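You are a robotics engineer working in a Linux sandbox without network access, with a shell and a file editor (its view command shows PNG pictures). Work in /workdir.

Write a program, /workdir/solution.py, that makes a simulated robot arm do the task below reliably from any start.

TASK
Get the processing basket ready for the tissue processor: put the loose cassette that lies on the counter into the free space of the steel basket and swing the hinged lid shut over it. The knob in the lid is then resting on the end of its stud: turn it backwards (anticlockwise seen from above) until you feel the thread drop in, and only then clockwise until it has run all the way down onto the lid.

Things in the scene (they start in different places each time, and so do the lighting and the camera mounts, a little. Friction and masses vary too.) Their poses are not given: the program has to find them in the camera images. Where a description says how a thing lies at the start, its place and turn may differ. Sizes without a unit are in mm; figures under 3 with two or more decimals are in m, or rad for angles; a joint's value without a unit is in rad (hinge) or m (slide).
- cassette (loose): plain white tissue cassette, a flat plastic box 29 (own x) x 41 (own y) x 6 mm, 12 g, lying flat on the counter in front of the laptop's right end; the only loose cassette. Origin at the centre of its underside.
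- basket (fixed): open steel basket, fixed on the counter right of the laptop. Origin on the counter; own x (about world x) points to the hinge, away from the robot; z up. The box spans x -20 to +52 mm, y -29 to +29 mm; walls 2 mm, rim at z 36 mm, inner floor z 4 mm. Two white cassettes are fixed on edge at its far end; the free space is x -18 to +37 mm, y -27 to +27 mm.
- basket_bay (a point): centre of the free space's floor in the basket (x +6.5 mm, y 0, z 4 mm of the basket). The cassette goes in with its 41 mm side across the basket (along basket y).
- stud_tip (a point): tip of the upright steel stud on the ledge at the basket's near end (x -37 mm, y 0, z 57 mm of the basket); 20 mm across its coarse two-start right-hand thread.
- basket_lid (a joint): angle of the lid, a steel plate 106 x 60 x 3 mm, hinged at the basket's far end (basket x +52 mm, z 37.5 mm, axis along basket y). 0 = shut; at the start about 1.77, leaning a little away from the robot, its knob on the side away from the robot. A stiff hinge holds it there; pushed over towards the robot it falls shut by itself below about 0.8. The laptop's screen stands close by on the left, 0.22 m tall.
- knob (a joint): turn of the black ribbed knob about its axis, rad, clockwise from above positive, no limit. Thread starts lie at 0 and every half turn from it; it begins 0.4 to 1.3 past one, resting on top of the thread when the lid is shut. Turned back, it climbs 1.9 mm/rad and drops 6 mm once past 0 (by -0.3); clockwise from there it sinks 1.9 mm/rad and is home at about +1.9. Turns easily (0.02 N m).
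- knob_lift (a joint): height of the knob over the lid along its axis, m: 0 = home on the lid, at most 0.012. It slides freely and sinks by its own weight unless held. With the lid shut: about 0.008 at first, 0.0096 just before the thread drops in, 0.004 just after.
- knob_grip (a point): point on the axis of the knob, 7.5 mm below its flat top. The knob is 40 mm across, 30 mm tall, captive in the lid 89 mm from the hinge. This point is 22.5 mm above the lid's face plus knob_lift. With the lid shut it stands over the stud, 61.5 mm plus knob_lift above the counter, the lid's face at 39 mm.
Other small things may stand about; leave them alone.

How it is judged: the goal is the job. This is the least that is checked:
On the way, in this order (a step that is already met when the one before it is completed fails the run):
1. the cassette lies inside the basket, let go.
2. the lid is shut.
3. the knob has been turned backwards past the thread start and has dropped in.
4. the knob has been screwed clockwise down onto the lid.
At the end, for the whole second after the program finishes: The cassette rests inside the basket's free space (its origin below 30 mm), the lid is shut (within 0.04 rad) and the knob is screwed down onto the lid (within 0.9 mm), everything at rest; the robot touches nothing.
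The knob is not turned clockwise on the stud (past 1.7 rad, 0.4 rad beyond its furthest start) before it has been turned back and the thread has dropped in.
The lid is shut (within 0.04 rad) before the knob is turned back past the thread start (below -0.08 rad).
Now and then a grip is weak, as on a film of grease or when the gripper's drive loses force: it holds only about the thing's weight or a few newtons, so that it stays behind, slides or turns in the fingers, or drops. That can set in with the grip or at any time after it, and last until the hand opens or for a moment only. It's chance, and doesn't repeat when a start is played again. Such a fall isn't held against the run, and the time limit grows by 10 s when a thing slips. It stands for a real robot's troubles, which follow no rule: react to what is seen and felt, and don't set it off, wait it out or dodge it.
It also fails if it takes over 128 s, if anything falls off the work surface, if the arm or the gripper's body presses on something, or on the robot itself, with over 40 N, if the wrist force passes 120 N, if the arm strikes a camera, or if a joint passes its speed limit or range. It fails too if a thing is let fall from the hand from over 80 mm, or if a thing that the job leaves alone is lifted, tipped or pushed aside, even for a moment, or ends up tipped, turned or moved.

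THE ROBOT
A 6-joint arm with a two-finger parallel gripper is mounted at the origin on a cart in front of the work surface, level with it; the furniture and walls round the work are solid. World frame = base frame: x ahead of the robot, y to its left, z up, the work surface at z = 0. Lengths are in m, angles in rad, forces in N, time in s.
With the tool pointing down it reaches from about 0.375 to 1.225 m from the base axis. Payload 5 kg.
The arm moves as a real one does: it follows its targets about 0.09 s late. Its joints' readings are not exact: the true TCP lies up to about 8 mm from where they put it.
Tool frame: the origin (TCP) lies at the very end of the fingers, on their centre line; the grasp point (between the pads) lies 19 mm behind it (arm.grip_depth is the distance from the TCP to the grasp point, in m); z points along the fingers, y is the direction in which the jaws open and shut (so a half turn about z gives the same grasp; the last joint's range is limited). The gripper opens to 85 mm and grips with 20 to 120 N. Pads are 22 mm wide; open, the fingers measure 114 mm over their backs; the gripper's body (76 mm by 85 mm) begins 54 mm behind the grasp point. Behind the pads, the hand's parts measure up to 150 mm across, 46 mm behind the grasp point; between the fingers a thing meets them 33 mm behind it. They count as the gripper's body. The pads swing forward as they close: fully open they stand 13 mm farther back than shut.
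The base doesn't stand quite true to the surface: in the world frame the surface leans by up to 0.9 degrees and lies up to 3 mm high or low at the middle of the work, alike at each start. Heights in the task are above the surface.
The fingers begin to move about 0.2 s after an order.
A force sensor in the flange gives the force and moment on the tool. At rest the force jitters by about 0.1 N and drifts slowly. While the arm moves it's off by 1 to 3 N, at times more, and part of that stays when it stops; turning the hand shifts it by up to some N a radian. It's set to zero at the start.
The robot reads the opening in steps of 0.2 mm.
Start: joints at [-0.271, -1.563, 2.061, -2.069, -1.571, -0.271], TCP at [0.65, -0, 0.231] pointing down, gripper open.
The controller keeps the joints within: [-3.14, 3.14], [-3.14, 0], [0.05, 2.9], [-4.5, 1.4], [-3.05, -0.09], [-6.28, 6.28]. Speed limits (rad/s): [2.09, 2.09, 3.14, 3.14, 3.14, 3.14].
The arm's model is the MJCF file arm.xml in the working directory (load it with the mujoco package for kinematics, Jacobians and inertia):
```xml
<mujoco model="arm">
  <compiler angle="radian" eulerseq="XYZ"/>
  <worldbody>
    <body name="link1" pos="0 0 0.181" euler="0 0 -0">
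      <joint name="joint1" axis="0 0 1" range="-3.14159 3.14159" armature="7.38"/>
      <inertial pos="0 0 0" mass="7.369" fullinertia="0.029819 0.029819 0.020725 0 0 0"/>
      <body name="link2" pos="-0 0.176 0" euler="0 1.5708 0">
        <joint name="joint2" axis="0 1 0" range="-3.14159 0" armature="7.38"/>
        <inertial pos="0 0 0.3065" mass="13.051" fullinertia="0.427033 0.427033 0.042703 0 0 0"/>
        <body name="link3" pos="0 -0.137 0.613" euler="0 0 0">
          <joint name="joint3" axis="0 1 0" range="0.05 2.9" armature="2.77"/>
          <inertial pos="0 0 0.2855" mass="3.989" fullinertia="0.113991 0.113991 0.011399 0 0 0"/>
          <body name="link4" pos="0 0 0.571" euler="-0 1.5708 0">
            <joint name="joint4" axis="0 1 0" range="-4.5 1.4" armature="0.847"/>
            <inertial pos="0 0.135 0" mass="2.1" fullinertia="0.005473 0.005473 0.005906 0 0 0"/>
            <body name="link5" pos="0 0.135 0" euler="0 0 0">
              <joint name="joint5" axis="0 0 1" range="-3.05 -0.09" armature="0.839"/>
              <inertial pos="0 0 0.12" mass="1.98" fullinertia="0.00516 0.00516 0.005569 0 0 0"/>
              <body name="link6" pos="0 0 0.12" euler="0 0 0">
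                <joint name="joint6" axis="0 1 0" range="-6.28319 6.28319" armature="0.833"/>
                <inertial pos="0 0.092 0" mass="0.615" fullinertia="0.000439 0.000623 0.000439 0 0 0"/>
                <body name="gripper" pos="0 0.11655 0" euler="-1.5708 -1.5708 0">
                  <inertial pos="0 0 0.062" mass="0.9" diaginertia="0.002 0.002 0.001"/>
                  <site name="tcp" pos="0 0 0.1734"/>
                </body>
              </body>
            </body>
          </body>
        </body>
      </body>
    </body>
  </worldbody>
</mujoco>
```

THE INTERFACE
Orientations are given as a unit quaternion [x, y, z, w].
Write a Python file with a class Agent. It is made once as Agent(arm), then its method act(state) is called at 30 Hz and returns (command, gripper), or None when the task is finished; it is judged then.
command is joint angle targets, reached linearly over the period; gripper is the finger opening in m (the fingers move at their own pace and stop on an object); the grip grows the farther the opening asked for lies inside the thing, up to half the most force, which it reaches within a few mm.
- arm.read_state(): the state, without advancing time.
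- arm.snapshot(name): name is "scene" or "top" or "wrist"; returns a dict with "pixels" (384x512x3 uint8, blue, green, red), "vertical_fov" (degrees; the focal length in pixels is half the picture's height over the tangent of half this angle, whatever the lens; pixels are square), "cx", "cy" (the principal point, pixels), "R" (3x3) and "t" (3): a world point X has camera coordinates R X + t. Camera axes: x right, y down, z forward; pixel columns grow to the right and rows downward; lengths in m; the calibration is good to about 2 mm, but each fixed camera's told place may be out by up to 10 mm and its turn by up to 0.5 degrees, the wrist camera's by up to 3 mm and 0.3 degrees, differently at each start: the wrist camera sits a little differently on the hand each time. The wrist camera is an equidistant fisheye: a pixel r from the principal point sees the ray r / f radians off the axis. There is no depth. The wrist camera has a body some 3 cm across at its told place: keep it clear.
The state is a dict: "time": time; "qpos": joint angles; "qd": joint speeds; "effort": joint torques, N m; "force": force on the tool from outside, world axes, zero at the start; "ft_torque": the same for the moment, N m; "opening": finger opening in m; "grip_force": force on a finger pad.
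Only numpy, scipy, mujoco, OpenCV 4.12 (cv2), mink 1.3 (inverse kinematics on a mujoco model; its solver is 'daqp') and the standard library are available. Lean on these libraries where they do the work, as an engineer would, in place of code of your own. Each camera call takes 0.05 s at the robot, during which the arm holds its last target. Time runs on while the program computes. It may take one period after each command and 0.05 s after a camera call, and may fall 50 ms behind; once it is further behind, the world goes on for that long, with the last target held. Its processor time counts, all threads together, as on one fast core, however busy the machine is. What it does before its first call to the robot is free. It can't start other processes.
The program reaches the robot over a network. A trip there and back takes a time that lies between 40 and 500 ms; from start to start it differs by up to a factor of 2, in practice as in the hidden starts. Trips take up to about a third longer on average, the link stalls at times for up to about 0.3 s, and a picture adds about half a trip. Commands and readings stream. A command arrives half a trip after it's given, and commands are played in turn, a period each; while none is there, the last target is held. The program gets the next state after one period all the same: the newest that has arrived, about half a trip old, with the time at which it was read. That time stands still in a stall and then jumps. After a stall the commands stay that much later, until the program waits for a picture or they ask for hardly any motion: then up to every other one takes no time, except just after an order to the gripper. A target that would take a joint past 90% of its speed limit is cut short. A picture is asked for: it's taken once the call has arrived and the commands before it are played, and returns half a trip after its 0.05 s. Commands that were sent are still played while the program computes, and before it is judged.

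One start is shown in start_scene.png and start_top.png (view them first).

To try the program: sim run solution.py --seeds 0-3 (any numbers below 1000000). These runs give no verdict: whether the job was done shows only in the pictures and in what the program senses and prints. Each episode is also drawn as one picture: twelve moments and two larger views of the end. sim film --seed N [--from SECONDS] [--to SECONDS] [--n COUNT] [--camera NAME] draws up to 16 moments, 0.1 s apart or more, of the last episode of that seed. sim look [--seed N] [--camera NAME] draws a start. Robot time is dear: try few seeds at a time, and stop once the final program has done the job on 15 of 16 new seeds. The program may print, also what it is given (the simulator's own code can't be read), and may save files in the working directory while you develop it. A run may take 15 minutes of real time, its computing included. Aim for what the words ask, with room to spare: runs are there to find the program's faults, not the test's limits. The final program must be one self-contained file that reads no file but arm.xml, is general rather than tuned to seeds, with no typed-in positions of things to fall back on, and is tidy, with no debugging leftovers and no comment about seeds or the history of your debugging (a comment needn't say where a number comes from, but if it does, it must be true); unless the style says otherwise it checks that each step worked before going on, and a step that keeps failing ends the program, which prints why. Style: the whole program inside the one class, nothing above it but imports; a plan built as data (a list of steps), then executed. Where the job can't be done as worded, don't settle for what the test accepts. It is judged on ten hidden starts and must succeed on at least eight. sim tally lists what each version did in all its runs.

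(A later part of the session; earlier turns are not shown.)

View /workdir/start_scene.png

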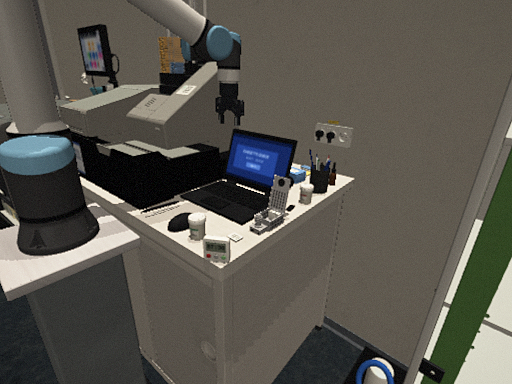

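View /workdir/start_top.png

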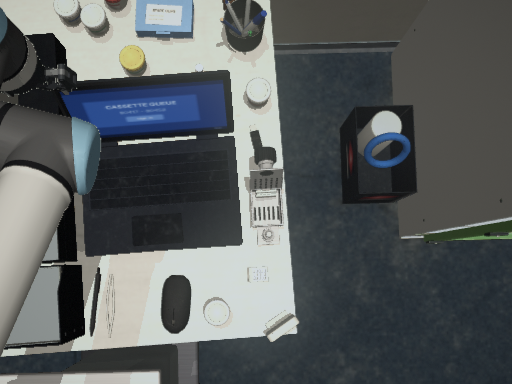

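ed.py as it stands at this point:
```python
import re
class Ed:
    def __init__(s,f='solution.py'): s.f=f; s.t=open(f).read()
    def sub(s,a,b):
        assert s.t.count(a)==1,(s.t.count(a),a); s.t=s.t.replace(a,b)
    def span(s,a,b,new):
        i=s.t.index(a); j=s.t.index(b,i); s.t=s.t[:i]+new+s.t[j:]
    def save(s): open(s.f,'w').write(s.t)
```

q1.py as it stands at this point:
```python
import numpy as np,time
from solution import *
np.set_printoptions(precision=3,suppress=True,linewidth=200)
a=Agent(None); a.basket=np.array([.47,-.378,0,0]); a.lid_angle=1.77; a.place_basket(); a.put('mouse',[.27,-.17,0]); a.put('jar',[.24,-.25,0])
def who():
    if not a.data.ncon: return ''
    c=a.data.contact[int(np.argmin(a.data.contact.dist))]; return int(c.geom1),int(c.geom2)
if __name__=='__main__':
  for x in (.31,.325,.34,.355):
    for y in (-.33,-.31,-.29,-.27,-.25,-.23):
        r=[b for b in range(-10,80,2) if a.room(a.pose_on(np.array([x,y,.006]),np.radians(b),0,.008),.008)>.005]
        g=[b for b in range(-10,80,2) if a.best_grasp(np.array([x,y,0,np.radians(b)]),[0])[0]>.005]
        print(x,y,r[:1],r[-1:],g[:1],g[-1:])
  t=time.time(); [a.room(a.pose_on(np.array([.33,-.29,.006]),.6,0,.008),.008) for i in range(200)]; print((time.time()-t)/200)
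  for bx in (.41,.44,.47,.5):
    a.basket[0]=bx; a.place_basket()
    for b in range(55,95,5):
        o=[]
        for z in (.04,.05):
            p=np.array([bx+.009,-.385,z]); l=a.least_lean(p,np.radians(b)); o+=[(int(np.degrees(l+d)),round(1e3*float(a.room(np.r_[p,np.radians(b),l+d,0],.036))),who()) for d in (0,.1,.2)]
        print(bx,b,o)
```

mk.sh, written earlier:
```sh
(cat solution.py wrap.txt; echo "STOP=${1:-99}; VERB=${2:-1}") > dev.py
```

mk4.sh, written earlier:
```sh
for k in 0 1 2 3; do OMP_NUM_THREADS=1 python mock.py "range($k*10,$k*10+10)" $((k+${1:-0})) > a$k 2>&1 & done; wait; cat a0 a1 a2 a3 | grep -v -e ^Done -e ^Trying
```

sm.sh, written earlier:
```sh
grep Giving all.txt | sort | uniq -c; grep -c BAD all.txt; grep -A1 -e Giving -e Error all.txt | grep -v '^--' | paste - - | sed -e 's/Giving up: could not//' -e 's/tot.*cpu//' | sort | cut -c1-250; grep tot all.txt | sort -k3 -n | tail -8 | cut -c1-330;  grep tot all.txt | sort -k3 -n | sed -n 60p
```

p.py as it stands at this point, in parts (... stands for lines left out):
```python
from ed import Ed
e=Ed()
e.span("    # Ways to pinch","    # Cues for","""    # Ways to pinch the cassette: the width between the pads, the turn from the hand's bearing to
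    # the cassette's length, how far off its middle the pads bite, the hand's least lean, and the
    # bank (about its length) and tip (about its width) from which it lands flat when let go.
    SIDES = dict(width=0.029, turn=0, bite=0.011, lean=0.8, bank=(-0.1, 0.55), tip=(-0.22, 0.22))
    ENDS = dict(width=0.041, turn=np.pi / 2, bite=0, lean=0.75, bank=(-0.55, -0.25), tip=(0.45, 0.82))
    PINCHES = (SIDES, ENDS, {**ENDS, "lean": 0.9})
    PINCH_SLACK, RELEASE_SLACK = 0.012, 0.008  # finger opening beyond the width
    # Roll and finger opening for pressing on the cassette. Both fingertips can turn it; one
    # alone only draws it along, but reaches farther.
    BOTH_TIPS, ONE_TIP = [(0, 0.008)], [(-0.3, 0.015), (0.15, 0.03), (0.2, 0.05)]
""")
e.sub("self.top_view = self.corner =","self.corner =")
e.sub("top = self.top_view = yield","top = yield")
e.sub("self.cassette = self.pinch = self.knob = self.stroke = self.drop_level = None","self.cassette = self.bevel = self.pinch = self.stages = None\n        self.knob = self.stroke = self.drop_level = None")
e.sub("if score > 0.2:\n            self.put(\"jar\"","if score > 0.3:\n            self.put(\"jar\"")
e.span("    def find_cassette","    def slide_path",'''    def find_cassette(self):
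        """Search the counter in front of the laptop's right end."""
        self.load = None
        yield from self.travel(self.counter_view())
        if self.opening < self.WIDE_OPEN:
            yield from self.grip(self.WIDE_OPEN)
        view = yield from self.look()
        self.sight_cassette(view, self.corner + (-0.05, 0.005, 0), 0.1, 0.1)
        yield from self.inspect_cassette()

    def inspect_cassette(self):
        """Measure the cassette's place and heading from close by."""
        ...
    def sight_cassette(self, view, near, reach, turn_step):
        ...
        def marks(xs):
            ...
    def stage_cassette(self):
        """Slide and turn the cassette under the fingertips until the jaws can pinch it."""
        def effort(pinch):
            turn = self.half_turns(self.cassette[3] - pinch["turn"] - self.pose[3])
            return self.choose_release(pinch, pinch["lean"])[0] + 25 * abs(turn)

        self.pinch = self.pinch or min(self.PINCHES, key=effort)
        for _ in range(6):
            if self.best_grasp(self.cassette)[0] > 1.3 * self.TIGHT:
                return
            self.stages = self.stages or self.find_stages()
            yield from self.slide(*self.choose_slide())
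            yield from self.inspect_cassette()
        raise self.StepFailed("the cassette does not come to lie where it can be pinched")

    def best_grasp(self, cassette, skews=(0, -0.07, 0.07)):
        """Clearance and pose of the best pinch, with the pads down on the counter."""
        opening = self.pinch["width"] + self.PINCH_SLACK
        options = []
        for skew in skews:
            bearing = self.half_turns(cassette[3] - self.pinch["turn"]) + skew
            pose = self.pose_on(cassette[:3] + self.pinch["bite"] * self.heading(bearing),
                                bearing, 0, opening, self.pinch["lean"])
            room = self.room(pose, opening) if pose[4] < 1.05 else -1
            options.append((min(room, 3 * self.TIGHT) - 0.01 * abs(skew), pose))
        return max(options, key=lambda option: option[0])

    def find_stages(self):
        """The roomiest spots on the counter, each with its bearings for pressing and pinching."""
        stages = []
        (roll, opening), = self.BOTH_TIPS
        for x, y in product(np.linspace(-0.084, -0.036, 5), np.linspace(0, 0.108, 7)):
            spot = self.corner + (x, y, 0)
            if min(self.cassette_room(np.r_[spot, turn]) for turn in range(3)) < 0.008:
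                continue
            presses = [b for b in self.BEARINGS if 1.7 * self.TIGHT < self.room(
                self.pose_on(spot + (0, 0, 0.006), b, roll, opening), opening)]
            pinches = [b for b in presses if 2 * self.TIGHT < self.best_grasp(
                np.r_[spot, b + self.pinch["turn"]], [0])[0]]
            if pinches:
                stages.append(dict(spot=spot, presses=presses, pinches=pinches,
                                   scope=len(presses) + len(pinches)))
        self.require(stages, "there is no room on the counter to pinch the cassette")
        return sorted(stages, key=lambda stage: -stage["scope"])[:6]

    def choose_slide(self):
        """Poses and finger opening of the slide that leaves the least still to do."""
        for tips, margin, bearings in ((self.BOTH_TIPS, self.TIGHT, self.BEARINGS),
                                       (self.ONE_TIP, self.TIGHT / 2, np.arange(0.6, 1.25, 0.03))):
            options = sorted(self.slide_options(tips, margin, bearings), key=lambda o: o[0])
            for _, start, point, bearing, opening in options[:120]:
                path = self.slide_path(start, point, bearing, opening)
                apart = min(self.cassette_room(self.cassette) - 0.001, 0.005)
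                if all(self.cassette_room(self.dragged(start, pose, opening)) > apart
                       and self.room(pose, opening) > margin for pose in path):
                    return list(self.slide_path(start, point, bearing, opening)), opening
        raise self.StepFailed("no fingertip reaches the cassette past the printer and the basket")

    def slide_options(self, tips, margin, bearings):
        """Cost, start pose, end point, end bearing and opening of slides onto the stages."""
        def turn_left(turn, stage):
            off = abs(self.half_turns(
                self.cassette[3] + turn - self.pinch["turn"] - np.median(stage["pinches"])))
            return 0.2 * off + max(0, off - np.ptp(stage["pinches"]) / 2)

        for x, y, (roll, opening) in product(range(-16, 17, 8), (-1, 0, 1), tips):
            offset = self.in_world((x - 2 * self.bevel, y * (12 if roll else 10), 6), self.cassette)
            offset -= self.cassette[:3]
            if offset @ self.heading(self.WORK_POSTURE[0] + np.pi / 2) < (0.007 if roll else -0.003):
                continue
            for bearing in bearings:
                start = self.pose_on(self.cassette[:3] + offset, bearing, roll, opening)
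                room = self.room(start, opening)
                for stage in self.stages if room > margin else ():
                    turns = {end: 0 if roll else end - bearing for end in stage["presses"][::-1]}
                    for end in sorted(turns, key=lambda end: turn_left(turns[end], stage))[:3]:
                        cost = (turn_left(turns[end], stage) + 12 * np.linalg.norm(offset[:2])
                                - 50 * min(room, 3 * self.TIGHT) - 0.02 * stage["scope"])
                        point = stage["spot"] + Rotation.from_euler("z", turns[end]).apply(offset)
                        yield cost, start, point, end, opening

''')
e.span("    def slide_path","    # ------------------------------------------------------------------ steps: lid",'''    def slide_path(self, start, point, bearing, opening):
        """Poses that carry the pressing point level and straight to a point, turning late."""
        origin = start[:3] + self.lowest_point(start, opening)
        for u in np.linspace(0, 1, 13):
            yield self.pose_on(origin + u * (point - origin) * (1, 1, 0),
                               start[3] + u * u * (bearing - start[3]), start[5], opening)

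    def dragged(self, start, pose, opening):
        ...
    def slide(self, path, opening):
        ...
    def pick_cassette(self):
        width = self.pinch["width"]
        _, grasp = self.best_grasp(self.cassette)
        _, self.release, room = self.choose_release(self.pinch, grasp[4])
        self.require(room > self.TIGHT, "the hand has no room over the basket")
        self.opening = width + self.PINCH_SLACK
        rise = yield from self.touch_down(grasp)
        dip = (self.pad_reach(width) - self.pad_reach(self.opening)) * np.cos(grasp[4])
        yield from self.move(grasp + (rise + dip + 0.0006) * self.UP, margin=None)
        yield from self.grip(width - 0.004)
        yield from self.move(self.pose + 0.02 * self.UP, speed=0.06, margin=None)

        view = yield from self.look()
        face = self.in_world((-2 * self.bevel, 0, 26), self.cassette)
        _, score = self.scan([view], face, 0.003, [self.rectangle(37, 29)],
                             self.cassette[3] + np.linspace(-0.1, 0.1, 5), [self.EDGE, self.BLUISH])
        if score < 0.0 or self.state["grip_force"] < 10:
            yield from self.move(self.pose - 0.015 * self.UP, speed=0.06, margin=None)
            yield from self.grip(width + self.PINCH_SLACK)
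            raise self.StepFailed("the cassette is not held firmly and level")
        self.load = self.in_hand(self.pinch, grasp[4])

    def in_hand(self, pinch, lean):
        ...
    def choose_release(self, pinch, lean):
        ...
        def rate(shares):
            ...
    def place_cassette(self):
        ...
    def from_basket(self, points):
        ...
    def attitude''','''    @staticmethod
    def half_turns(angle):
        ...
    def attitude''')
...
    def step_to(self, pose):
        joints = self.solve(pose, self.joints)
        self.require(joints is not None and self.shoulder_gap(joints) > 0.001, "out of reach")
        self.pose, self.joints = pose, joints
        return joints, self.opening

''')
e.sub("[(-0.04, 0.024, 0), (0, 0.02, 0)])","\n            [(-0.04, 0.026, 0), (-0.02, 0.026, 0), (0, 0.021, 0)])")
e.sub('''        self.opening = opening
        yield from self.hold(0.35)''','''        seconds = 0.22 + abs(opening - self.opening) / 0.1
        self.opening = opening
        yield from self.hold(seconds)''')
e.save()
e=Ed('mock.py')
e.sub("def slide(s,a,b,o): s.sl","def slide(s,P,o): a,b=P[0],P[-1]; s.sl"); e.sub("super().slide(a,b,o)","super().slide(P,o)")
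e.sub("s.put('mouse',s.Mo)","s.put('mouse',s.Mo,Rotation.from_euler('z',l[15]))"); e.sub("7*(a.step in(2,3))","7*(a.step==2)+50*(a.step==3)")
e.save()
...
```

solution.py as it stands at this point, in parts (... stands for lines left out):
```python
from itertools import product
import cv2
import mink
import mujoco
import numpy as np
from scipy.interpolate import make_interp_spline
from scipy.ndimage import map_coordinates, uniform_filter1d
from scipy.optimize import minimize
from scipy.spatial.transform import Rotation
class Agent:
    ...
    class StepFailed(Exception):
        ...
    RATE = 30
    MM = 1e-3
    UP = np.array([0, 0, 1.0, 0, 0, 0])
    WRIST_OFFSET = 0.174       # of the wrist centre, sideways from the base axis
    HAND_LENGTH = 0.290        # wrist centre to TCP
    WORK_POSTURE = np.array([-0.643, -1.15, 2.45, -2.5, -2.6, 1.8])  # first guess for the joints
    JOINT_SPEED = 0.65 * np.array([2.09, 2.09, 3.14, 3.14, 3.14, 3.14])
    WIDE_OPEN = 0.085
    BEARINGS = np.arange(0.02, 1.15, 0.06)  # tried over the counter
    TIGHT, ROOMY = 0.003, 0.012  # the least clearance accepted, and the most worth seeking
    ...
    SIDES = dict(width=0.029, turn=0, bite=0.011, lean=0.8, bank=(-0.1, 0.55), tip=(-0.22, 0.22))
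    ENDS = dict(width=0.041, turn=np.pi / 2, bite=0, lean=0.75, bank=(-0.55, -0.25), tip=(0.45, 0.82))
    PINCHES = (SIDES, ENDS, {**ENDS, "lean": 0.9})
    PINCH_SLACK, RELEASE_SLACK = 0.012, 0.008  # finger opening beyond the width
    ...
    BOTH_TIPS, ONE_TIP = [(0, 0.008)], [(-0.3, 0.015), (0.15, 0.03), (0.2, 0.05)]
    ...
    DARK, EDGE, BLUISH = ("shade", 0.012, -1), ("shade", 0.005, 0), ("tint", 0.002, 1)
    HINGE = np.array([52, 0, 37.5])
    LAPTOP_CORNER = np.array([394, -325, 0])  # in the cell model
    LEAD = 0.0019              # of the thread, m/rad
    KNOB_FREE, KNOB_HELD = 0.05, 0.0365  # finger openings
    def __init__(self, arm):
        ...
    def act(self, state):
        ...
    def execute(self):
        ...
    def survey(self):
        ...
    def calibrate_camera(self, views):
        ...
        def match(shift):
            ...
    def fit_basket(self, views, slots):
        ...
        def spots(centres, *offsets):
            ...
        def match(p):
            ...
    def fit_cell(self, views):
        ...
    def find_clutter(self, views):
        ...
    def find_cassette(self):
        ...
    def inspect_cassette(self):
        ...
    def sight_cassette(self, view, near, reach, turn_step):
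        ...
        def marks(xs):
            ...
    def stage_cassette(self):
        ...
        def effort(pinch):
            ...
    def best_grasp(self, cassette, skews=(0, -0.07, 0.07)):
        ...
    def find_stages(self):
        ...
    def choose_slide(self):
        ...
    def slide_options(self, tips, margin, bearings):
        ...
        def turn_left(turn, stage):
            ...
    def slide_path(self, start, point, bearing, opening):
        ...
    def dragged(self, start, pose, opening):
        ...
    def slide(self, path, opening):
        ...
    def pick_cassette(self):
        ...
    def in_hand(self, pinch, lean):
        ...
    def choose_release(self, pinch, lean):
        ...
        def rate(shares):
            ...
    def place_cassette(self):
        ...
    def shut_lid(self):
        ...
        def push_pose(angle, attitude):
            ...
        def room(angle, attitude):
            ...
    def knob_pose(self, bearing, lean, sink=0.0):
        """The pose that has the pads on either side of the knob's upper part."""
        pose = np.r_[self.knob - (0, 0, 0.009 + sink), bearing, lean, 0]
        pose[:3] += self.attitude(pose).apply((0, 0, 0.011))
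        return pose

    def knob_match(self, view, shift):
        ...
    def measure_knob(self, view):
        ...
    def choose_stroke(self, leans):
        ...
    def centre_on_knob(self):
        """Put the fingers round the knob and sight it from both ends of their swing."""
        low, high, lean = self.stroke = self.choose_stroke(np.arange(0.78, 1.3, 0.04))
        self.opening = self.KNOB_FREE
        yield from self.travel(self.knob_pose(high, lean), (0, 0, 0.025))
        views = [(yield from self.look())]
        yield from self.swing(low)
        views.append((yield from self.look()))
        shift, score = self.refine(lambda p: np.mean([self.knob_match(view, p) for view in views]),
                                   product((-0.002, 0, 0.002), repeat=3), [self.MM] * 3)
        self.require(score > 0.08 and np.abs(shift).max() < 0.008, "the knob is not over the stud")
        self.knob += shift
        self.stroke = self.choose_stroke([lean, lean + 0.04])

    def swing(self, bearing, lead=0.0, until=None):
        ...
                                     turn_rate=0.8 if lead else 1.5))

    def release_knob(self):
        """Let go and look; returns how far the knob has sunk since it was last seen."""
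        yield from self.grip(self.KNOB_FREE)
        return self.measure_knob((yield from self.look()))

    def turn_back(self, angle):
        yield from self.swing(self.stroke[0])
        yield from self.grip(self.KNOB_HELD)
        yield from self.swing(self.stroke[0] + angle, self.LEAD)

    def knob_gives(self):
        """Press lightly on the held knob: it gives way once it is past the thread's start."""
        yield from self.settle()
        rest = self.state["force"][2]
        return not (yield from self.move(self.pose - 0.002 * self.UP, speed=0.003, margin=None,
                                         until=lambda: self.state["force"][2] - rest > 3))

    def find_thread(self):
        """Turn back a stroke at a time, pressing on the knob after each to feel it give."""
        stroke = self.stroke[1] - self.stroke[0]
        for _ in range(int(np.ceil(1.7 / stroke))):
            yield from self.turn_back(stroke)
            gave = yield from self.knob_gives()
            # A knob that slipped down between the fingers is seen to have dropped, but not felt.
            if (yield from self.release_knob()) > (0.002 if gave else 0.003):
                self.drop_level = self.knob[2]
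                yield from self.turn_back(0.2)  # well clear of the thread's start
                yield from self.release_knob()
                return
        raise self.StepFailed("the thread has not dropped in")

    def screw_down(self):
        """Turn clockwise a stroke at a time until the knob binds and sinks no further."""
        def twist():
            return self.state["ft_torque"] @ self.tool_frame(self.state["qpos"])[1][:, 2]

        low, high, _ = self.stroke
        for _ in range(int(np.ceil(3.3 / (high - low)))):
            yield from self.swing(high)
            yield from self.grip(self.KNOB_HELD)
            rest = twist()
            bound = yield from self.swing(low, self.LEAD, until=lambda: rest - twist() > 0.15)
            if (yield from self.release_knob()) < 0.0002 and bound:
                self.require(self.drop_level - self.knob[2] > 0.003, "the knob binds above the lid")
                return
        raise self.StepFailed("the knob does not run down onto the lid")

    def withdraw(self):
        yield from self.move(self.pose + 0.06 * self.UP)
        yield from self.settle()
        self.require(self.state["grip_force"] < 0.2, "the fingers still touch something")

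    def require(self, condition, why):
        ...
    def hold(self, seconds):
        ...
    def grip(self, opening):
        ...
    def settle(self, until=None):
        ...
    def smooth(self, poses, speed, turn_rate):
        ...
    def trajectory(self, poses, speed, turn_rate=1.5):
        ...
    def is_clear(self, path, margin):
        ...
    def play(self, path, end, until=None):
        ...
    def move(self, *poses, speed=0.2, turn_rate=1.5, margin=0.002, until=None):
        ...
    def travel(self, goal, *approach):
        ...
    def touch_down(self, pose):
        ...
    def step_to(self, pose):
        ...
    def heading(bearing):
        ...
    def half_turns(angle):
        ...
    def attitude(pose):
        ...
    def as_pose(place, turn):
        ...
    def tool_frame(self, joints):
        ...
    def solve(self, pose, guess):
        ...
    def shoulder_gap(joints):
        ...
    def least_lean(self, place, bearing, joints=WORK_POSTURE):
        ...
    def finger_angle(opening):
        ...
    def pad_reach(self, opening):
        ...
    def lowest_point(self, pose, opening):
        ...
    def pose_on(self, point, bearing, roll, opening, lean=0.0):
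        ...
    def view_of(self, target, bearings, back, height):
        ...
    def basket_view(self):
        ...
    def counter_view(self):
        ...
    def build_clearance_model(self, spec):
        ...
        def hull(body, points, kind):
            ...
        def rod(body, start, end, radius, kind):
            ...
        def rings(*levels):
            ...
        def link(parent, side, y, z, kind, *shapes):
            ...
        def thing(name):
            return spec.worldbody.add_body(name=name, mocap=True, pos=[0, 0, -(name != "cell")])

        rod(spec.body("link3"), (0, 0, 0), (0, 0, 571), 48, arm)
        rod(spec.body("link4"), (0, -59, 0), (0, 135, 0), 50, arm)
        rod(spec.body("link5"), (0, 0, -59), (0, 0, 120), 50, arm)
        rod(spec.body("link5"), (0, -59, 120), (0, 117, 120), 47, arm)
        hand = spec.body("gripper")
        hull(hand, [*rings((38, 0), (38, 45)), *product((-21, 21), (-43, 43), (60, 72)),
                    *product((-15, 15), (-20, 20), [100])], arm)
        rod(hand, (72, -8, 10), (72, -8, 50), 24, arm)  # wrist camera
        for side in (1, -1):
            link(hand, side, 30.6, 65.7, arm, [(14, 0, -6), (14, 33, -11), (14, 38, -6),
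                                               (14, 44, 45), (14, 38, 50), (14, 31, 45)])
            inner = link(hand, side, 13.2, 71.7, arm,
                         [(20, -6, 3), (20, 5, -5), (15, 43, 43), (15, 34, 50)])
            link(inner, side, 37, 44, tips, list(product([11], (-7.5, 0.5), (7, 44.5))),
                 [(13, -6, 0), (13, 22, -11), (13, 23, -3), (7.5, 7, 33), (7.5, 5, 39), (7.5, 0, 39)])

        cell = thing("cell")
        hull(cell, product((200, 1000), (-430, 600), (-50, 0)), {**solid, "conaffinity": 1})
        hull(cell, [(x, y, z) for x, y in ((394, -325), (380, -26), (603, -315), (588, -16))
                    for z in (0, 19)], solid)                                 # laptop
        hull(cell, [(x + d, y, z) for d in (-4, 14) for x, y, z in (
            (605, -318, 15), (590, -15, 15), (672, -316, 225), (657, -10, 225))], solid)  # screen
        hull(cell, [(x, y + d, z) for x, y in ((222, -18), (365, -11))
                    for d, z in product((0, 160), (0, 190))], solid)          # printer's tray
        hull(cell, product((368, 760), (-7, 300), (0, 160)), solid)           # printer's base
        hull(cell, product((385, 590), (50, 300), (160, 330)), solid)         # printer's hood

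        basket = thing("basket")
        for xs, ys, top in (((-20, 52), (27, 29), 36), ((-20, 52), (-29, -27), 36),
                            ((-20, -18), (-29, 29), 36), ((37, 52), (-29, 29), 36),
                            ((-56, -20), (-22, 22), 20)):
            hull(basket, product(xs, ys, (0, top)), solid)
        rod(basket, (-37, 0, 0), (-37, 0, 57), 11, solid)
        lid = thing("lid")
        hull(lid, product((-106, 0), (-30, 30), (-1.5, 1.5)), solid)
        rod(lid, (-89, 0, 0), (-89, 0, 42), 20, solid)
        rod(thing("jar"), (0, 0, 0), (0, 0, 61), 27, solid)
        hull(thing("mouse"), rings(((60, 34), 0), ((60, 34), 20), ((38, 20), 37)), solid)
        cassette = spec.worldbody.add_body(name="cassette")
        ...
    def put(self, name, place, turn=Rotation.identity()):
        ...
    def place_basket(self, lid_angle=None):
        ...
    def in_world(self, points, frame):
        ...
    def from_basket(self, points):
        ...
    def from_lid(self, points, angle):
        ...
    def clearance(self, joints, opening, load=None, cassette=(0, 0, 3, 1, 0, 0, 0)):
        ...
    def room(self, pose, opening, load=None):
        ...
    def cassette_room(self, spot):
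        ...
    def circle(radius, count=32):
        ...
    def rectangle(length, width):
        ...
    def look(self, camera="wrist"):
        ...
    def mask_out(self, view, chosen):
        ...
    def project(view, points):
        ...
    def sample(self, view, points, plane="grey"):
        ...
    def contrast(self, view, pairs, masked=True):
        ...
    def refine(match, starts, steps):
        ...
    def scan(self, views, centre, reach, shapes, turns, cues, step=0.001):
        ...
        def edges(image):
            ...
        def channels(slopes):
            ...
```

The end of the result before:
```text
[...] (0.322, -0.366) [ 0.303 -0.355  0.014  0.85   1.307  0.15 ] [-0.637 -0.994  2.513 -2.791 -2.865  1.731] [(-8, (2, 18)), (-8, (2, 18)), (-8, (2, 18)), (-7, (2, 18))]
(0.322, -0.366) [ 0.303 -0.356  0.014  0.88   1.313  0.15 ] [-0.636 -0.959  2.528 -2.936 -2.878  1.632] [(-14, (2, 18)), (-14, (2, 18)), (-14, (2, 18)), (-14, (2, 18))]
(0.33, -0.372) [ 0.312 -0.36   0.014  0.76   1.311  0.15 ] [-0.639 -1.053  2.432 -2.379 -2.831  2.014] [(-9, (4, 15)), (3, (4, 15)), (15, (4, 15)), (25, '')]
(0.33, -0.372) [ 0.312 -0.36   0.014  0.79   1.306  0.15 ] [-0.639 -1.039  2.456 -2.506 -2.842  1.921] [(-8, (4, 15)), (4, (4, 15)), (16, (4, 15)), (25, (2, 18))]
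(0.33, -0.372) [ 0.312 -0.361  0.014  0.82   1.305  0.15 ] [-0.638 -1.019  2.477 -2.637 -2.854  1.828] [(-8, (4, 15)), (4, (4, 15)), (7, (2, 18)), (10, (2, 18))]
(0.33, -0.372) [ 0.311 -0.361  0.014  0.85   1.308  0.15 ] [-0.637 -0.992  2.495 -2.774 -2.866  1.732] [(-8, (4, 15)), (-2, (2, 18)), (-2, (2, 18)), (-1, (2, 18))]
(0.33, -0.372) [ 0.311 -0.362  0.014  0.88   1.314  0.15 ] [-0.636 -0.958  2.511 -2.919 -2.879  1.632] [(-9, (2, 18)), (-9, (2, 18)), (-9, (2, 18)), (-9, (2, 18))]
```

```bash
cd /workdir && sed -i 's/for pt,b,lean in .*/for pt,b,lean in (((.33,-.372),.78,0),((.322,-.36),.76,0)):/' e6.txt; cat dev.py e6.txt > e6.py;  sim run e6.py --seeds 99 | grep -v -e scan
```

```text
seed 99: ran (28.06 s, 0.78 s of it while the program computed)
  peaks (forces smoothed over 0.04 s; joint_speed as a share of its limit): {'wrist_N': 10.05, 'joint_speed': 0.47}
  printed:
    data/R9222170844_0a52
    0.0 == survey the counter cpu 0.6
    5.2 refine [1, 2] [-0.     -0.0024  0.0016] 0.39
    5.2 refine [1] [ 0.4692 -0.3783  0.0032  0.0751  1.7724] 0.37
    5.2 refine [1, 2] [ 0.3929 -0.3283] 0.60
    5.2 == find the cassette cpu 1.2
    16.7 tip z 0.004621859245140039 0.0 [(-3.3, 4, 15), (-0.8, 3, 15), (0.8, 10, 15), (1.8, 11, 15), (10.6, 10, 14), (11.1, 11, 14)]
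    25.9 tip z -0.0007581145754232896 0.0 [(-2.9, 10, 15), (-2.1, 4, 15), (2.8, 3, 15), (3.6, 11, 15), (7.6, 10, 14), (7.9, 11, 14)]
    Done: cassette in the basket, lid shut, knob screwed down
seed 99 drawn, picture: /workdir/pics/film_31_99.png
1 run
```

```bash
cd /workdir && cat > p.py <<'E'
from ed import Ed
e=Ed()
e.sub("for z in (0, 19)], solid)  ","for z in (0, 17.5)], solid)")
e.sub("(-37, 0, 57), 11, solid","(-37, 0, 57), 10, solid")
e.sub('''    PINCHES = (SIDES, ENDS, {**ENDS, "lean": 0.9})
''','''    PINCHES = (SIDES, ENDS, {**ENDS, "lean": 0.9})
    FAR_PINCHES = ({**SIDES, "bite": -0.009, "lean": 0.7}, {**ENDS, "bite": -0.005, "lean": 0.7})
''')
e.span("        def effort(pinch)","    def best_grasp",'''        if not self.stages:
            self.choose_pinch()
        for _ in range(6):
            if self.best_grasp(self.cassette)[0] > self.TIGHT:
                return
            yield from self.slide(*self.choose_slide())
            yield from self.inspect_cassette()
        raise self.StepFailed("the cassette does not come to lie where it can be pinched")

    def choose_pinch(self):
        """Settle on the easiest pinch that has room both over the basket and on the counter."""
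        for pinches in (self.PINCHES, self.FAR_PINCHES):
            options = []
            for pinch in pinches:
                cost, _, room = self.choose_release(pinch, pinch["lean"])
                turn = self.half_turns(self.cassette[3] - pinch["turn"] - self.pose[3])
                if room > self.TIGHT:
                    options.append((cost + 25 * abs(turn), pinch))
            for _, self.pinch in sorted(options, key=lambda option: option[0]):
                self.stages = self.find_stages()
                if self.stages:
                    return
        raise self.StepFailed("no pinch has room both on the counter and over the basket")

''')
e.span("            presses = [b for b in self.BEARINGS if 1.7","        return sorted(stages",'''            pinches = [b for b in self.BEARINGS if 1.8 * self.TIGHT < self.best_grasp(
                np.r_[spot, b + self.pinch["turn"]], [0])[0]]
            presses = [b for b in self.BEARINGS if pinches and 1.5 * self.TIGHT < self.room(
                self.pose_on(spot + (0, 0, 0.006), b, roll, opening), opening)]
            if presses:
                stages.append(dict(spot=spot, presses=presses, pinches=pinches,
                                   scope=len(presses) + len(pinches)))
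''')
e.sub("np.linspace(-0.084, -0.036, 5), np.linspace(0, 0.108, 7)","np.linspace(-0.076, -0.036, 5), np.linspace(0, 0.096, 7)")
e.sub("for turn in range(3)) < 0.008","for turn in range(3)) < 0.007")
e.sub("apply((0, 0, 0.011))\n        return pose","apply((0, 0, 0.009))\n        return pose")
e.span("    def turn_back","    def knob_gives",'''    def turn_knob(self, angle):
        """Turn the knob at least so far clockwise (back if negative), and keep hold of it.

        Returns True, having stopped there, if the knob binds going clockwise.
        """
        def twist():
            return self.state["ft_torque"] @ self.tool_frame(self.state["qpos"])[1][:, 2]

        start, end = sorted(self.stroke[:2], reverse=angle > 0)
        for _ in range(int(np.ceil(angle / (start - end)))):
            yield from self.grip(self.KNOB_FREE)
            yield from self.swing(start)
            yield from self.grip(self.KNOB_HELD)
            rest = twist()
            binds = (lambda: rest - twist() > 0.15) if angle > 0 else None
            if (yield from self.swing(end, self.LEAD, binds)):
                return True
        return False

''')
e.span("    def find_thread","    def withdraw",'''    def find_thread(self):
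        """Turn back a little at a time, pressing on the knob after each turn to feel it give."""
        for _ in range(6):
            yield from self.turn_knob(-0.33)
            gave = yield from self.knob_gives()
            # A knob that slipped down between the fingers is seen to have dropped, but not felt.
            if (yield from self.release_knob()) > (0.002 if gave else 0.003):
                self.drop_level = self.knob[2]
                return
        raise self.StepFailed("the thread has not dropped in")

    def screw_down(self):
        """Turn clockwise until the knob is felt to bind and seen to sink no further."""
        for _ in range(10):
            bound = yield from self.turn_knob(0.5)
            if (yield from self.release_knob()) < 0.0003 and bound:
                self.require(self.drop_level - self.knob[2] > 0.003, "the knob binds above the lid")
                return
        raise self.StepFailed("the knob does not run down onto the lid")

''')
e.sub('''                self.drop_level = self.knob[2]
''','''                self.drop_level = self.knob[2]
                yield from self.turn_knob(-0.15)  # well clear of the thread's start
''')
e.sub('''        seconds = 0.22 + abs(opening - self.opening) / 0.1
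        self.opening = opening
        yield from self.hold(seconds)''','''        stroke, self.opening = abs(opening - self.opening), opening
        if stroke:
            yield from self.hold(0.22 + stroke / 0.1)''')
e.sub('''        if self.opening < self.WIDE_OPEN:
            yield from self.grip''','''        yield from self.grip''')
e.save()
E
python p.py; time bash mk4.sh > all.txt; bash sm.sh
```

```text
      1 Giving up: could not centre the hand on the knob: the hand has no room at the knob
     10 Giving up: could not slide the cassette within reach: no fingertip reaches the cassette past the printer and the basket
      2 Giving up: could not slide the cassette within reach: no pinch has room both on the counter and over the basket
0
 centre the hand on the knob: the hand has no room at the knob	87  5  [(42, 11, 46, 0.0)] 0.041 [0.39 0.03] [ 0.339 -0.287  2.6  ] [ 0.246 -0.276] None
 slide the cassette within reach: no fingertip reaches the cassette past the printer and the basket	1  5  [] 0.029 [0.47 0.09] [ 0.354 -0.397  0.   ] [ 0.234 -0.243] None
 slide the cassette within reach: no fingertip reaches the cassette past the printer and the basket	52  5  [] 0.029 [ 0.477 -0.12 ] [ 0.299 -0.371  1.7  ] [ 0.23  -0.252] None
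 slide the cassette within reach: no fingertip reaches the cassette past the printer and the basket	53  3  [] 0.041 [0.435 0.06 ] [ 0.327 -0.398  0.1  ] [ 0.282 -0.274] None
 slide the cassette within reach: no fingertip reaches the cassette past the printer and the basket	55  7  [] 0.029 [ 0.493 -0.09 ] [ 0.382 -0.392  0.2  ] [ 0.241 -0.256] None
 slide the cassette within reach: no fingertip reaches the cassette past the printer and the basket	64  5  [] 0.041 [ 0.502 -0.06 ] [ 0.326 -0.387  2.4  ] [ 0.254 -0.282] None
 slide the cassette within reach: no fingertip reaches the cassette past the printer and the basket	71  4  [] 0.041 [0.452 0.03 ] [ 0.312 -0.385  0.   ] [ 0.236 -0.258] None
 slide the cassette within reach: no fingertip reaches the cassette past the printer and the basket	76  9  [] 0.029 [0.461 0.03 ] [ 0.353 -0.385  1.6  ] [ 0.272 -0.248] None
 slide the cassette within reach: no fingertip reaches the cassette past the printer and the basket	79  6  [] 0.029 [ 0.5  -0.06] [ 0.331 -0.364  0.4  ] [ 0.266 -0.226] None
 slide the cassette within reach: no fingertip reaches the cassette past the printer and the basket	83  4  [] 0.041 [ 0.457 -0.03 ] [ 0.309 -0.375  2.6  ] [ 0.283 -0.275] None
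 slide the cassette within reach: no fingertip reaches the cassette past the printer and the basket	94  10  [] 0.029 [ 0.451 -0.12 ] [ 0.334 -0.316  0.2  ] [ 0.293 -0.258] None
 slide the cassette within reach: no pinch has room both on the counter and over the basket	10  12  [] 0.029 [ 0.502 -0.09 ] [ 0.316 -0.317  2.2  ] [ 0.371 -0.383] None
 slide the cassette within reach: no pinch has room both on the counter and over the basket	105  9  [] 0.041 [ 0.479 -0.03 ] [ 0.368 -0.378  1.1  ] [ 0.298 -0.297] None
116 tot 90 T [ 5  2 17  4  4  6  3 17 24  1] cl [ 25  18   1  11   4 -13   5  -2  -2   5] cpu 8  [(42, 45, 70, 0.15), (45, 11, 40, 0.0), (42, 11, 37, 0.0)] 0.041 [0.447 0.09 ] [ 0.338 -0.381  0.   ] [ 0.233 -0.246] [0.8  1.2  1.02]
56 tot 91 T [ 5  2  7  4  6  5  4 22 30  1] cl [ 25  25   1   6   4 -13   5  -2  -2   5] cpu 6  [(42, 56, 71, 0.15)] 0.029 [0.486 0.03 ] [ 0.32  -0.383  0.1  ] [ 0.263 -0.242] [1.   1.4  1.02]
111 tot 92 T [ 5  2 10  4  4  5  3 22 30  1] cl [ 25  25   6   7   4 -13   5  -2  -2   5] cpu 6  [(42, 18, 69, 0.0), (38, 18, 48, 0.0)] 0.029 [0.445 0.03 ] [ 0.293 -0.331  1.5  ] [ 0.228 -0.24 ] [0.84 1.2  1.06]
102 tot 93 T [ 5  2  7  4  4  6  3 23 34  1] cl [ 25  18  12  10   4 -13   4  -2  -2   5] cpu 5  [(35, 38, 68, 0.0)] 0.041 [ 0.406 -0.03 ] [ 0.289 -0.324  1.8  ] [ 0.274 -0.232] [0.76 1.   1.18]
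25 tot 94 T [ 5  2 11  4  5  5  3 22 30  1] cl [ 25  25   1   6   4 -13   5  -2  -2   5] cpu 6  [(53, 42, 62, -0.3), (18, 35, 55, 0.0)] 0.029 [ 0.446 -0.03 ] [ 0.354 -0.371  0.1  ] [ 0.278 -0.281] [0.84 1.2  1.06]
8 tot 94 T [ 5  2 11  4  4  6  3 16 35  1] cl [ 25  25  10  10   4 -13   5  -2  -2   5] cpu 5  [(42, 14, 68, 0.0), (38, 14, 41, 0.0)] 0.041 [0.418 0.06 ] [ 0.316 -0.345  2.98 ] [ 0.253 -0.242] [0.76 1.04 1.14]
26 tot 100 T [ 5  2 17  4  4  6  3 15 37  1] cl [ 25  25   1   9   4 -14   5  -2  -2   5] cpu 7  [(41, 42, 71, 0.15), (45, 14, 41, 0.0), (45, 11, 41, 0.0)] 0.041 [0.407 0.03 ] [ 0.299 -0.365  0.12 ] [ 0.259 -0.247] [0.8  1.   1.18]
48 tot 114 T [ 5  2 12  4  4  6  3 31 40  1] cl [ 25  25   9  10   4 -14   5  -2  -2   5] cpu 6  [(35, 56, 69, 0.0), (8, 38, 50, 0.0)] 0.041 [0.395 0.03 ] [ 0.277 -0.328  1.1  ] [ 0.237 -0.264] [0.76 0.96 1.26]
96 tot 75 T [ 5  2  6  4  4  5  3 17 23  1] cl [ 25  25   9   9   4 -13   5  -2  -2   5] cpu 5  [(32, 8, 59, 0.0)] 0.029 [0.486 0.   ] [ 0.343 -0.326  0.7  ] [ 0.258 -0.263] [0.72 1.2  0.86]

real	3m0.229s
user	11m27.334s
sys	0m0.789s
```

```bash
cd /workdir && cat > l7.py <<'E'
from q1 import *
import sys,collections
L=np.load('lay.npy')
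for i in eval(sys.argv[1]):
  l=L[i].copy(); l[2:16:4]=0; a.basket=l[:4]; a.place_basket(); a.put('jar',l[8:11]); a.put('mouse',l[12:15],Rotation.from_euler('z',l[15])); a.cassette=l[4:8]; a.bevel=0; a.corner=a.LAPTOP_CORNER/1e3; a.pose=np.ones(6)*.8
  a.choose_pinch(); print(i,l[4:10],[(s['spot'][:2],s['scope']) for s in a.stages])
  for tips,m,B in ((a.BOTH_TIPS,.003,a.BEARINGS),(a.ONE_TIP,.0015,np.arange(.6,1.25,.03))):
    O=sorted(a.slide_options(tips,m,B),key=lambda o:o[0]); c=collections.Counter()
    for _,st,pt,b,op in O[::max(1,len(O)//200)]:
        ap=min(a.cassette_room(a.cassette)-.001,.005)
        for k,p in enumerate(a.slide_path(st,pt,b,op)):
            if a.cassette_room(a.dragged(st,p,op))<=ap or a.room(p,op)<=m: c[k,who()]+=1; break
        else: c['ok']+=1
    print('  ',len(O),c.most_common(8))
E
for s in 76,1 55 52,79 94; do OMP_NUM_THREADS=1 python l7.py $s > b$s & done; wait; cat b[0-9]*; rm b[-0-9.]*
```

```text
52 [ 0.299 -0.371  0.     1.7    0.23  -0.252] [(array([ 0.338, -0.229]), 20), (array([ 0.328, -0.261]), 19), (array([ 0.318, -0.261]), 18), (array([ 0.328, -0.245]), 18), (array([ 0.338, -0.245]), 18), (array([ 0.348, -0.229]), 18)]
   0 []
   72 [((2, (2, 17)), 36), ((1, (2, 17)), 36)]
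79 [ 0.331 -0.364  0.     0.4    0.266 -0.226] [(array([ 0.328, -0.229]), 21), (array([ 0.338, -0.229]), 21), (array([ 0.348, -0.229]), 18)]
   27 [((1, (9, 29)), 9), ((2, (29, 30)), 8), ((1, (6, 29)), 6), ((2, (9, 29)), 4)]
   135 [((2, (29, 30)), 102), ((1, (9, 29)), 27), ((1, (6, 29)), 6)]
76 [ 0.353 -0.385  0.     1.6    0.272 -0.248] [(array([ 0.328, -0.229]), 21), (array([ 0.338, -0.229]), 21), (array([ 0.328, -0.261]), 19), (array([ 0.338, -0.245]), 18), (array([ 0.348, -0.229]), 18), (array([ 0.328, -0.277]), 16)]
   18 [((1, (2, 18)), 18)]
   270 [((3, (2, 17)), 78), ((1, (2, 18)), 65), ((4, (2, 17)), 52), ((2, (2, 17)), 18), ((5, (2, 17)), 12), ((8, (28, 9)), 10), ((5, (28, 9)), 10), ((2, (2, 18)), 6)]
1 [ 0.354 -0.397  0.     0.     0.234 -0.243] [(array([ 0.328, -0.261]), 18), (array([ 0.338, -0.245]), 18), (array([ 0.348, -0.229]), 18), (array([ 0.318, -0.277]), 16), (array([ 0.328, -0.277]), 16), (array([ 0.328, -0.245]), 16)]
   0 []
   0 []
Traceback (most recent call last):
Traceback (most recent call last):
  File "/workdir/l7.py", line 4, in <module>
    for i in eval(sys.argv[1]):
             ~~~~^^^^^^^^^^^^^
TypeError: 'int' object is not iterable
  File "/workdir/l7.py", line 4, in <module>
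    for i in eval(sys.argv[1]):
             ~~~~^^^^^^^^^^^^^
TypeError: 'int' object is not iterable
```

```bash
cd /workdir && cat > p.py <<'E'
from ed import Ed
e=Ed()
e.sub('''                    turns = {end: 0 if roll else end - bearing for end in stage["presses"][::-1]}
                    for end in sorted(turns, key=lambda end: turn_left(turns[end], stage))[:3]:
''','''                    turns = {end: 0 if roll else end - bearing for end in stage["presses"]}
                    ends = sorted(turns, key=lambda end: turn_left(turns[end], stage))
                    for end in ends[:2] + ends[3::3]:
''')
e.sub('''level and straight to a point, turning late."""
''','''level and straight to a point.

        The hand turns late if the cassette turns with it, and otherwise early.
        """
''')
e.sub('''            yield self.pose_on(origin + u * (point - origin) * (1, 1, 0),
                               start[3] + u * u * (bearing''','''            turned = u ** (0.7 if start[5] else 2)
            yield self.pose_on(origin + u * (point - origin) * (1, 1, 0),
                               start[3] + turned * (bearing''')
e.sub("in options[:120]:","in options[:60] + options[60::len(options) // 100 + 1]:")
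e.save()
E
python p.py; for s in 76, 55, 52, 94,; do OMP_NUM_THREADS=1 python l7.py $s > b$s & done; wait; cat b[0-9]*; rm b[-0-9.]*
```

```text
52 [ 0.299 -0.371  0.     1.7    0.23  -0.252] [(array([ 0.338, -0.229]), 20), (array([ 0.328, -0.261]), 19), (array([ 0.318, -0.261]), 18), (array([ 0.328, -0.245]), 18), (array([ 0.338, -0.245]), 18), (array([ 0.348, -0.229]), 18)]
   0 []
   136 [((1, (2, 17)), 26), ((10, (9, 29)), 25), ((11, (9, 29)), 18), ((9, (9, 29)), 15), ((2, (2, 17)), 14), ((12, (9, 29)), 13), ((8, (9, 29)), 12), ((11, (8, 29)), 6)]
55 [ 0.382 -0.392  0.     0.2    0.241 -0.256] [(array([ 0.338, -0.245]), 18), (array([ 0.348, -0.229]), 18), (array([ 0.328, -0.261]), 17), (array([ 0.318, -0.277]), 16), (array([ 0.328, -0.277]), 16), (array([ 0.338, -0.261]), 16)]
   0 []
   124 [((12, (9, 29)), 26), ((4, (15, 30)), 22), ((11, (9, 29)), 22), ('ok', 10), ((10, (9, 29)), 9), ((4, (2, 17)), 8), ((1, (2, 18)), 8), ((11, (8, 29)), 6)]
76 [ 0.353 -0.385  0.     1.6    0.272 -0.248] [(array([ 0.328, -0.229]), 21), (array([ 0.338, -0.229]), 21), (array([ 0.328, -0.261]), 19), (array([ 0.338, -0.245]), 18), (array([ 0.348, -0.229]), 18), (array([ 0.328, -0.277]), 16)]
   34 [((1, (2, 18)), 34)]
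   510 [('ok', 39), ((3, (2, 17)), 31), ((11, (9, 29)), 25), ((12, (9, 29)), 22), ((5, (28, 9)), 18), ((10, (9, 29)), 12), ((6, (28, 8)), 11), ((1, (2, 18)), 11)]
94 [ 0.334 -0.316  0.     0.2    0.293 -0.258] [(array([ 0.348, -0.229]), 18)]
   371 [((4, (28, 30)), 326), ((2, (28, 9)), 14), ((1, (2, 17)), 14), ((3, (28, 9)), 8), ((1, (28, 9)), 7), ((2, (2, 17)), 2)]
   266 [((4, (28, 30)), 257), ((1, (2, 17)), 5), ((3, (2, 17)), 2), ((2, (2, 17)), 2)]
```

```bash
cd /workdir && cat > p.py <<'E'
from ed import Ed
e=Ed()
e.sub('''                        point = stage["spot"] + Rotation.from_euler("z", turns[end]).apply(offset)
''','''                        spot = (stage["spot"] + self.cassette[:3]) / 2 if roll else stage["spot"]
                        point = spot + Rotation.from_euler("z", turns[end]).apply(offset)
''')
e.sub("np.arange(0.78, 1.3, 0.04)","np.arange(0.78, 1.36, 0.04)")
e.save()
E
python p.py; bash mk.sh; sim run dev.py --seeds 4,26 2>&1 | grep -v -e 'refine \[\]' | cut -c1-220
```

```text
seed 4: ran (78.42 s, 4.85 s of it while the program computed)
  peaks (forces smoothed over 0.04 s; joint_speed as a share of its limit): {'wrist_N': 26.88, 'joint_speed': 0.6}
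  printed:
    data/R9222595218_4edc
    0.0 == survey the counter cpu 0.6
    0.4 scan [0] [ 0.4886 -0.3713  0.004  -0.1   ] 0.96
    5.0 refine [1, 2] [-0.0011 -0.0009  0.0004] 0.37
    5.0 scan [1] [ 0.5016 -0.3703  0.004  -0.1   ] 0.98
    5.0 refine [1] [ 0.5008 -0.378   0.003  -0.0821  1.773 ] 0.47
    5.0 refine [1, 2] [ 0.3929 -0.3279] 0.57
    5.0 scan [0, 2] [ 0.2699 -0.2449  0.06    0.    ] 0.69
    5.0 scan [0] [ 0.2809 -0.1499  0.018   0.2   ] 0.93
    5.0 == find the cassette cpu 1.3
    5.7 scan [3] [ 0.3199 -0.3429  0.009   0.6   ] 0.73
    7.1 scan [4] [ 0.3203 -0.34    0.009   0.65  ] 0.79
    7.1 == slide the cassette within reach cpu 1.9
    7.1 choose_release (np.float64(39.79231410544125), array([ 0.5098, -0.3726,  0.0503,  1.4973,  0.7984, -0.0124]), np.float64(0.0039057062920745816))
    7.1 choose_release (np.float64(57.91574057629235), array([ 0.5019, -0.376 ,  0.0604,  0.7879,  0.6406, -0.9751]), np.float64(0.0039074889083434185))
    7.1 choose_release (np.float64(58.99181667130274), array([ 0.5011, -0.3767,  0.0606,  0.7854,  0.6451, -0.9752]), np.float64(0.0039020050467119503))
    7.1 find_stages [(array([ 0.3269, -0.2479,  0.003 ]), 22), (array([ 0.3369, -0.2319,  0.003 ]), 21)]
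    7.1 choose_slide (array([ 0.3173, -0.3421,  0.0194,  0.62  ,  1.2066,  0.    ]), array([ 0.3217, -0.2503,  0.0169,  0.44  ,  0.7697,  0.    ]), 0.008)
    12.5 touch_down -0.0007223356178031361  
    16.0 scan [5] [ 0.3289 -0.2479  0.0083  0.4   ] 0.69
    16.0 == pick the cassette up cpu 5.5
    16.0 choose_release (np.float64(39.79231410544125), array([ 0.5098, -0.3726,  0.0503,  1.4973,  0.7984, -0.0124]), np.float64(0.0039057062920745816))
    19.0 touch_down -0.0007539022042896588  
    21.0 scan [6] [ 0.3269 -0.2479  0.0276  0.5   ] 0.38
    21.0 == put the cassette into the basket cpu 6.2
    24.8 scan [7] [ 0.5093 -0.3707  0.012   3.1   ] 0.61
    24.8 == shut the lid cpu 6.4
    30.2 refine [8] [0.0001] 0.32
    30.2 == centre the hand on the knob cpu 6.9
    33.6 refine [9, 10] [-0.0011 -0.0005 -0.0001] 0.46
    33.6 centre_on_knob None [ 0.4629 -0.3754  0.08  ] [0.72 1.2  0.82]
    33.6 == turn the knob back until it drops in cpu 7.9
    36.5 knob_gives False [ 0.4629 -0.3754  0.08  ] 
    37.6 refine [11] [0.0012] 0.47
    37.6 release_knob -0.0011718749999999922 [ 0.4629 -0.3754  0.0812] 
    40.6 knob_gives False [ 0.4629 -0.3754  0.0812] 
    41.4 refine [12] [0.001] 0.47
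    41.4 release_knob -0.0009843749999999922 [ 0.4629 -0.3754  0.0821] 
    45.0 knob_gives True [ 0.4629 -0.3754  0.0821] 
    45.9 refine [13] [-0.0051] 0.46
    45.9 release_knob 0.005093750000000003 [ 0.4629 -0.3754  0.0771] 
    48.0 == screw the knob down cpu 8.4
    54.2 refine [14] [-0.0014] 0.46
    54.2 release_knob 0.001390625000000006 [ 0.4629 -0.3754  0.0757] 
    60.4 refine [15] [-0.0018] 0.45
    60.4 release_knob 0.0018125000000000053 [ 0.4629 -0.3754  0.0739] 
    66.6 refine [16] [-0.0014] 0.46
    66.6 release_knob 0.001406250000000006 [ 0.4629 -0.3754  0.0724] 
    73.0 refine [17] [-0.0004] 0.45
    73.0 release_knob 0.00043750000000000695 [ 0.4629 -0.3754  0.072 ] 
    74.8 swing True [ 0.4629 -0.3754  0.072 ] 
    75.8 refine [18] [-0.0003] 0.46
    75.8 release_knob 0.00026562500000000696 [ 0.4629 -0.3754  0.0717] 
    75.8 == withdraw cpu 9.4
    Done: cassette in the basket, lid shut, knob screwed down
seed 26: ran (65.01 s, 7.77 s of it while the program computed)
  peaks (forces smoothed over 0.04 s; joint_speed as a share of its limit): {'wrist_N': 14.79, 'joint_speed': 0.61}
  printed:
    data/R9222595219_994a
    0.0 == survey the counter cpu 0.6
    0.5 scan [0] [ 0.3915 -0.372   0.004   0.    ] 0.94
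    5.2 refine [1, 2] [ 0.0024 -0.0003  0.0033] 0.58
    5.2 scan [1] [ 0.4055 -0.385   0.004   0.02  ] 0.98
    5.2 refine [1] [ 0.4052 -0.3834  0.003   0.0259  1.7933] 0.53
    5.2 refine [1, 2] [ 0.3915 -0.3292] 0.69
    5.2 scan [0, 2] [ 0.2575 -0.2502  0.06    0.    ] 0.84
    5.2 scan [0] [ 0.2765 -0.1632  0.018   0.    ] 0.92
    5.2 == find the cassette cpu 1.3
    6.4 scan [3] [ 0.2995 -0.3662  0.009   0.2   ] 0.71
    7.9 scan [4] [ 0.2986 -0.3666  0.009   0.2   ] 0.76
    7.9 == slide the cassette within reach cpu 1.8
    7.9 choose_release (np.float64(207.02884720893812), array([ 0.4091, -0.3775,  0.0666,  1.2257,  0.9846,  0.677 ]), np.float64(-0.0007219350091641347))
    7.9 choose_release (np.float64(66.40183738294162), array([ 0.4052, -0.3776,  0.0684,  0.9564,  0.9284, -1.1509]), np.float64(0.0039053859551342676))
    7.9 choose_release (np.float64(66.59962986383772), array([ 0.4056, -0.3785,  0.068 ,  0.9023,  0.9266, -1.1069]), np.float64(0.0039004657626565756))
    7.9 find_stages [(array([ 0.3355, -0.2492,  0.003 ]), 21), (array([ 0.3455, -0.2332,  0.003 ]), 21)]
    7.9 choose_slide (array([ 0.2938, -0.3397,  0.0225,  0.75  ,  1.2466,  0.15  ]), array([ 0.3156, -0.2763,  0.0206,  0.38  ,  0.9707,  0.15  ]), 0.03)
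    14.2 touch_down -0.0011011497858840202  
    17.2 scan [5] [ 0.2971 -0.3301  0.0079  0.    ] 0.30
    Trying again to slide the cassette within reach: the cassette is not seen
    17.2 == find the cassette cpu 5.8
    19.4 scan [6] [ 0.2985 -0.3632  0.009   0.    ] 0.74
    20.9 scan [7] [ 0.2975 -0.3632  0.009   0.    ] 0.74
    20.9 == slide the cassette within reach cpu 6.5
    20.9 choose_slide (array([ 0.2954, -0.3393,  0.0224,  0.75  ,  1.2332,  0.15  ]), array([ 0.3178, -0.2778,  0.0206,  0.38  ,  0.9699,  0.15  ]), 0.03)
    24.8 touch_down -0.0009204162991120132  
    27.8 scan [8] [ 0.3095 -0.3182  0.0081  0.    ] 0.28
    Trying again to slide the cassette within reach: the cassette is not seen
    27.8 == find the cassette cpu 7.7
    30.1 scan [9] [ 0.3035 -0.3512  0.009   0.    ] 0.74
    31.6 scan [10] [ 0.3035 -0.3512  0.009   0.05  ] 0.77
    31.6 == slide the cassette within reach cpu 8.3
    31.6 choose_slide (array([ 0.3082, -0.3434,  0.0194,  0.74  ,  1.1932,  0.    ]), array([ 0.3422, -0.2465,  0.0175,  0.2   ,  0.8604,  0.    ]), 0.008)
    35.0 touch_down -0.0006212488134273268  
    38.8 scan [11] [ 0.3365 -0.2502  0.0084  2.7   ] 0.72
    38.8 choose_slide (array([ 0.3306, -0.2563,  0.0154,  0.8   ,  0.6657,  0.    ]), array([ 0.3305, -0.2522,  0.0175,  0.2   ,  0.9523,  0.    ]), 0.008)
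    42.0 touch_down -0.00025021807004155586  
    44.8 scan [12] [ 0.3375 -0.2512  0.0082  2.1   ] 0.74
    44.8 == pick the cassette up cpu 10.6
    44.8 choose_release (np.float64(66.40183738294162), array([ 0.4052, -0.3776,  0.0684,  0.9564,  0.9284, -1.1509]), np.float64(0.0039053859551342676))
    47.7 touch_down -0.00036303531693761184  
    49.7 scan [13] [ 0.3375 -0.2532  0.0278  2.1   ] 0.52
    49.7 == put the cassette into the basket cpu 11.1
    53.8 scan [14] [ 0.4227 -0.3881  0.012   1.8   ] 0.63
    53.8 == shut the lid cpu 11.3
    59.7 refine [15] [0.0002] 0.33
    59.7 == centre the hand on the knob cpu 11.9
    63.1 refine [16, 17] [-0.0013  0.0009  0.0007] 0.54
    Trying again to centre the hand on the knob: the hand has no room at the knob
    63.1 == centre the hand on the knob cpu 12.6
    Giving up: could not centre the hand on the knob: the hand has no room at the knob
seed 4 drawn, picture: /workdir/pics/film_33_4.png
seed 26 drawn, picture: /workdir/pics/film_33_26.png
2 run
```

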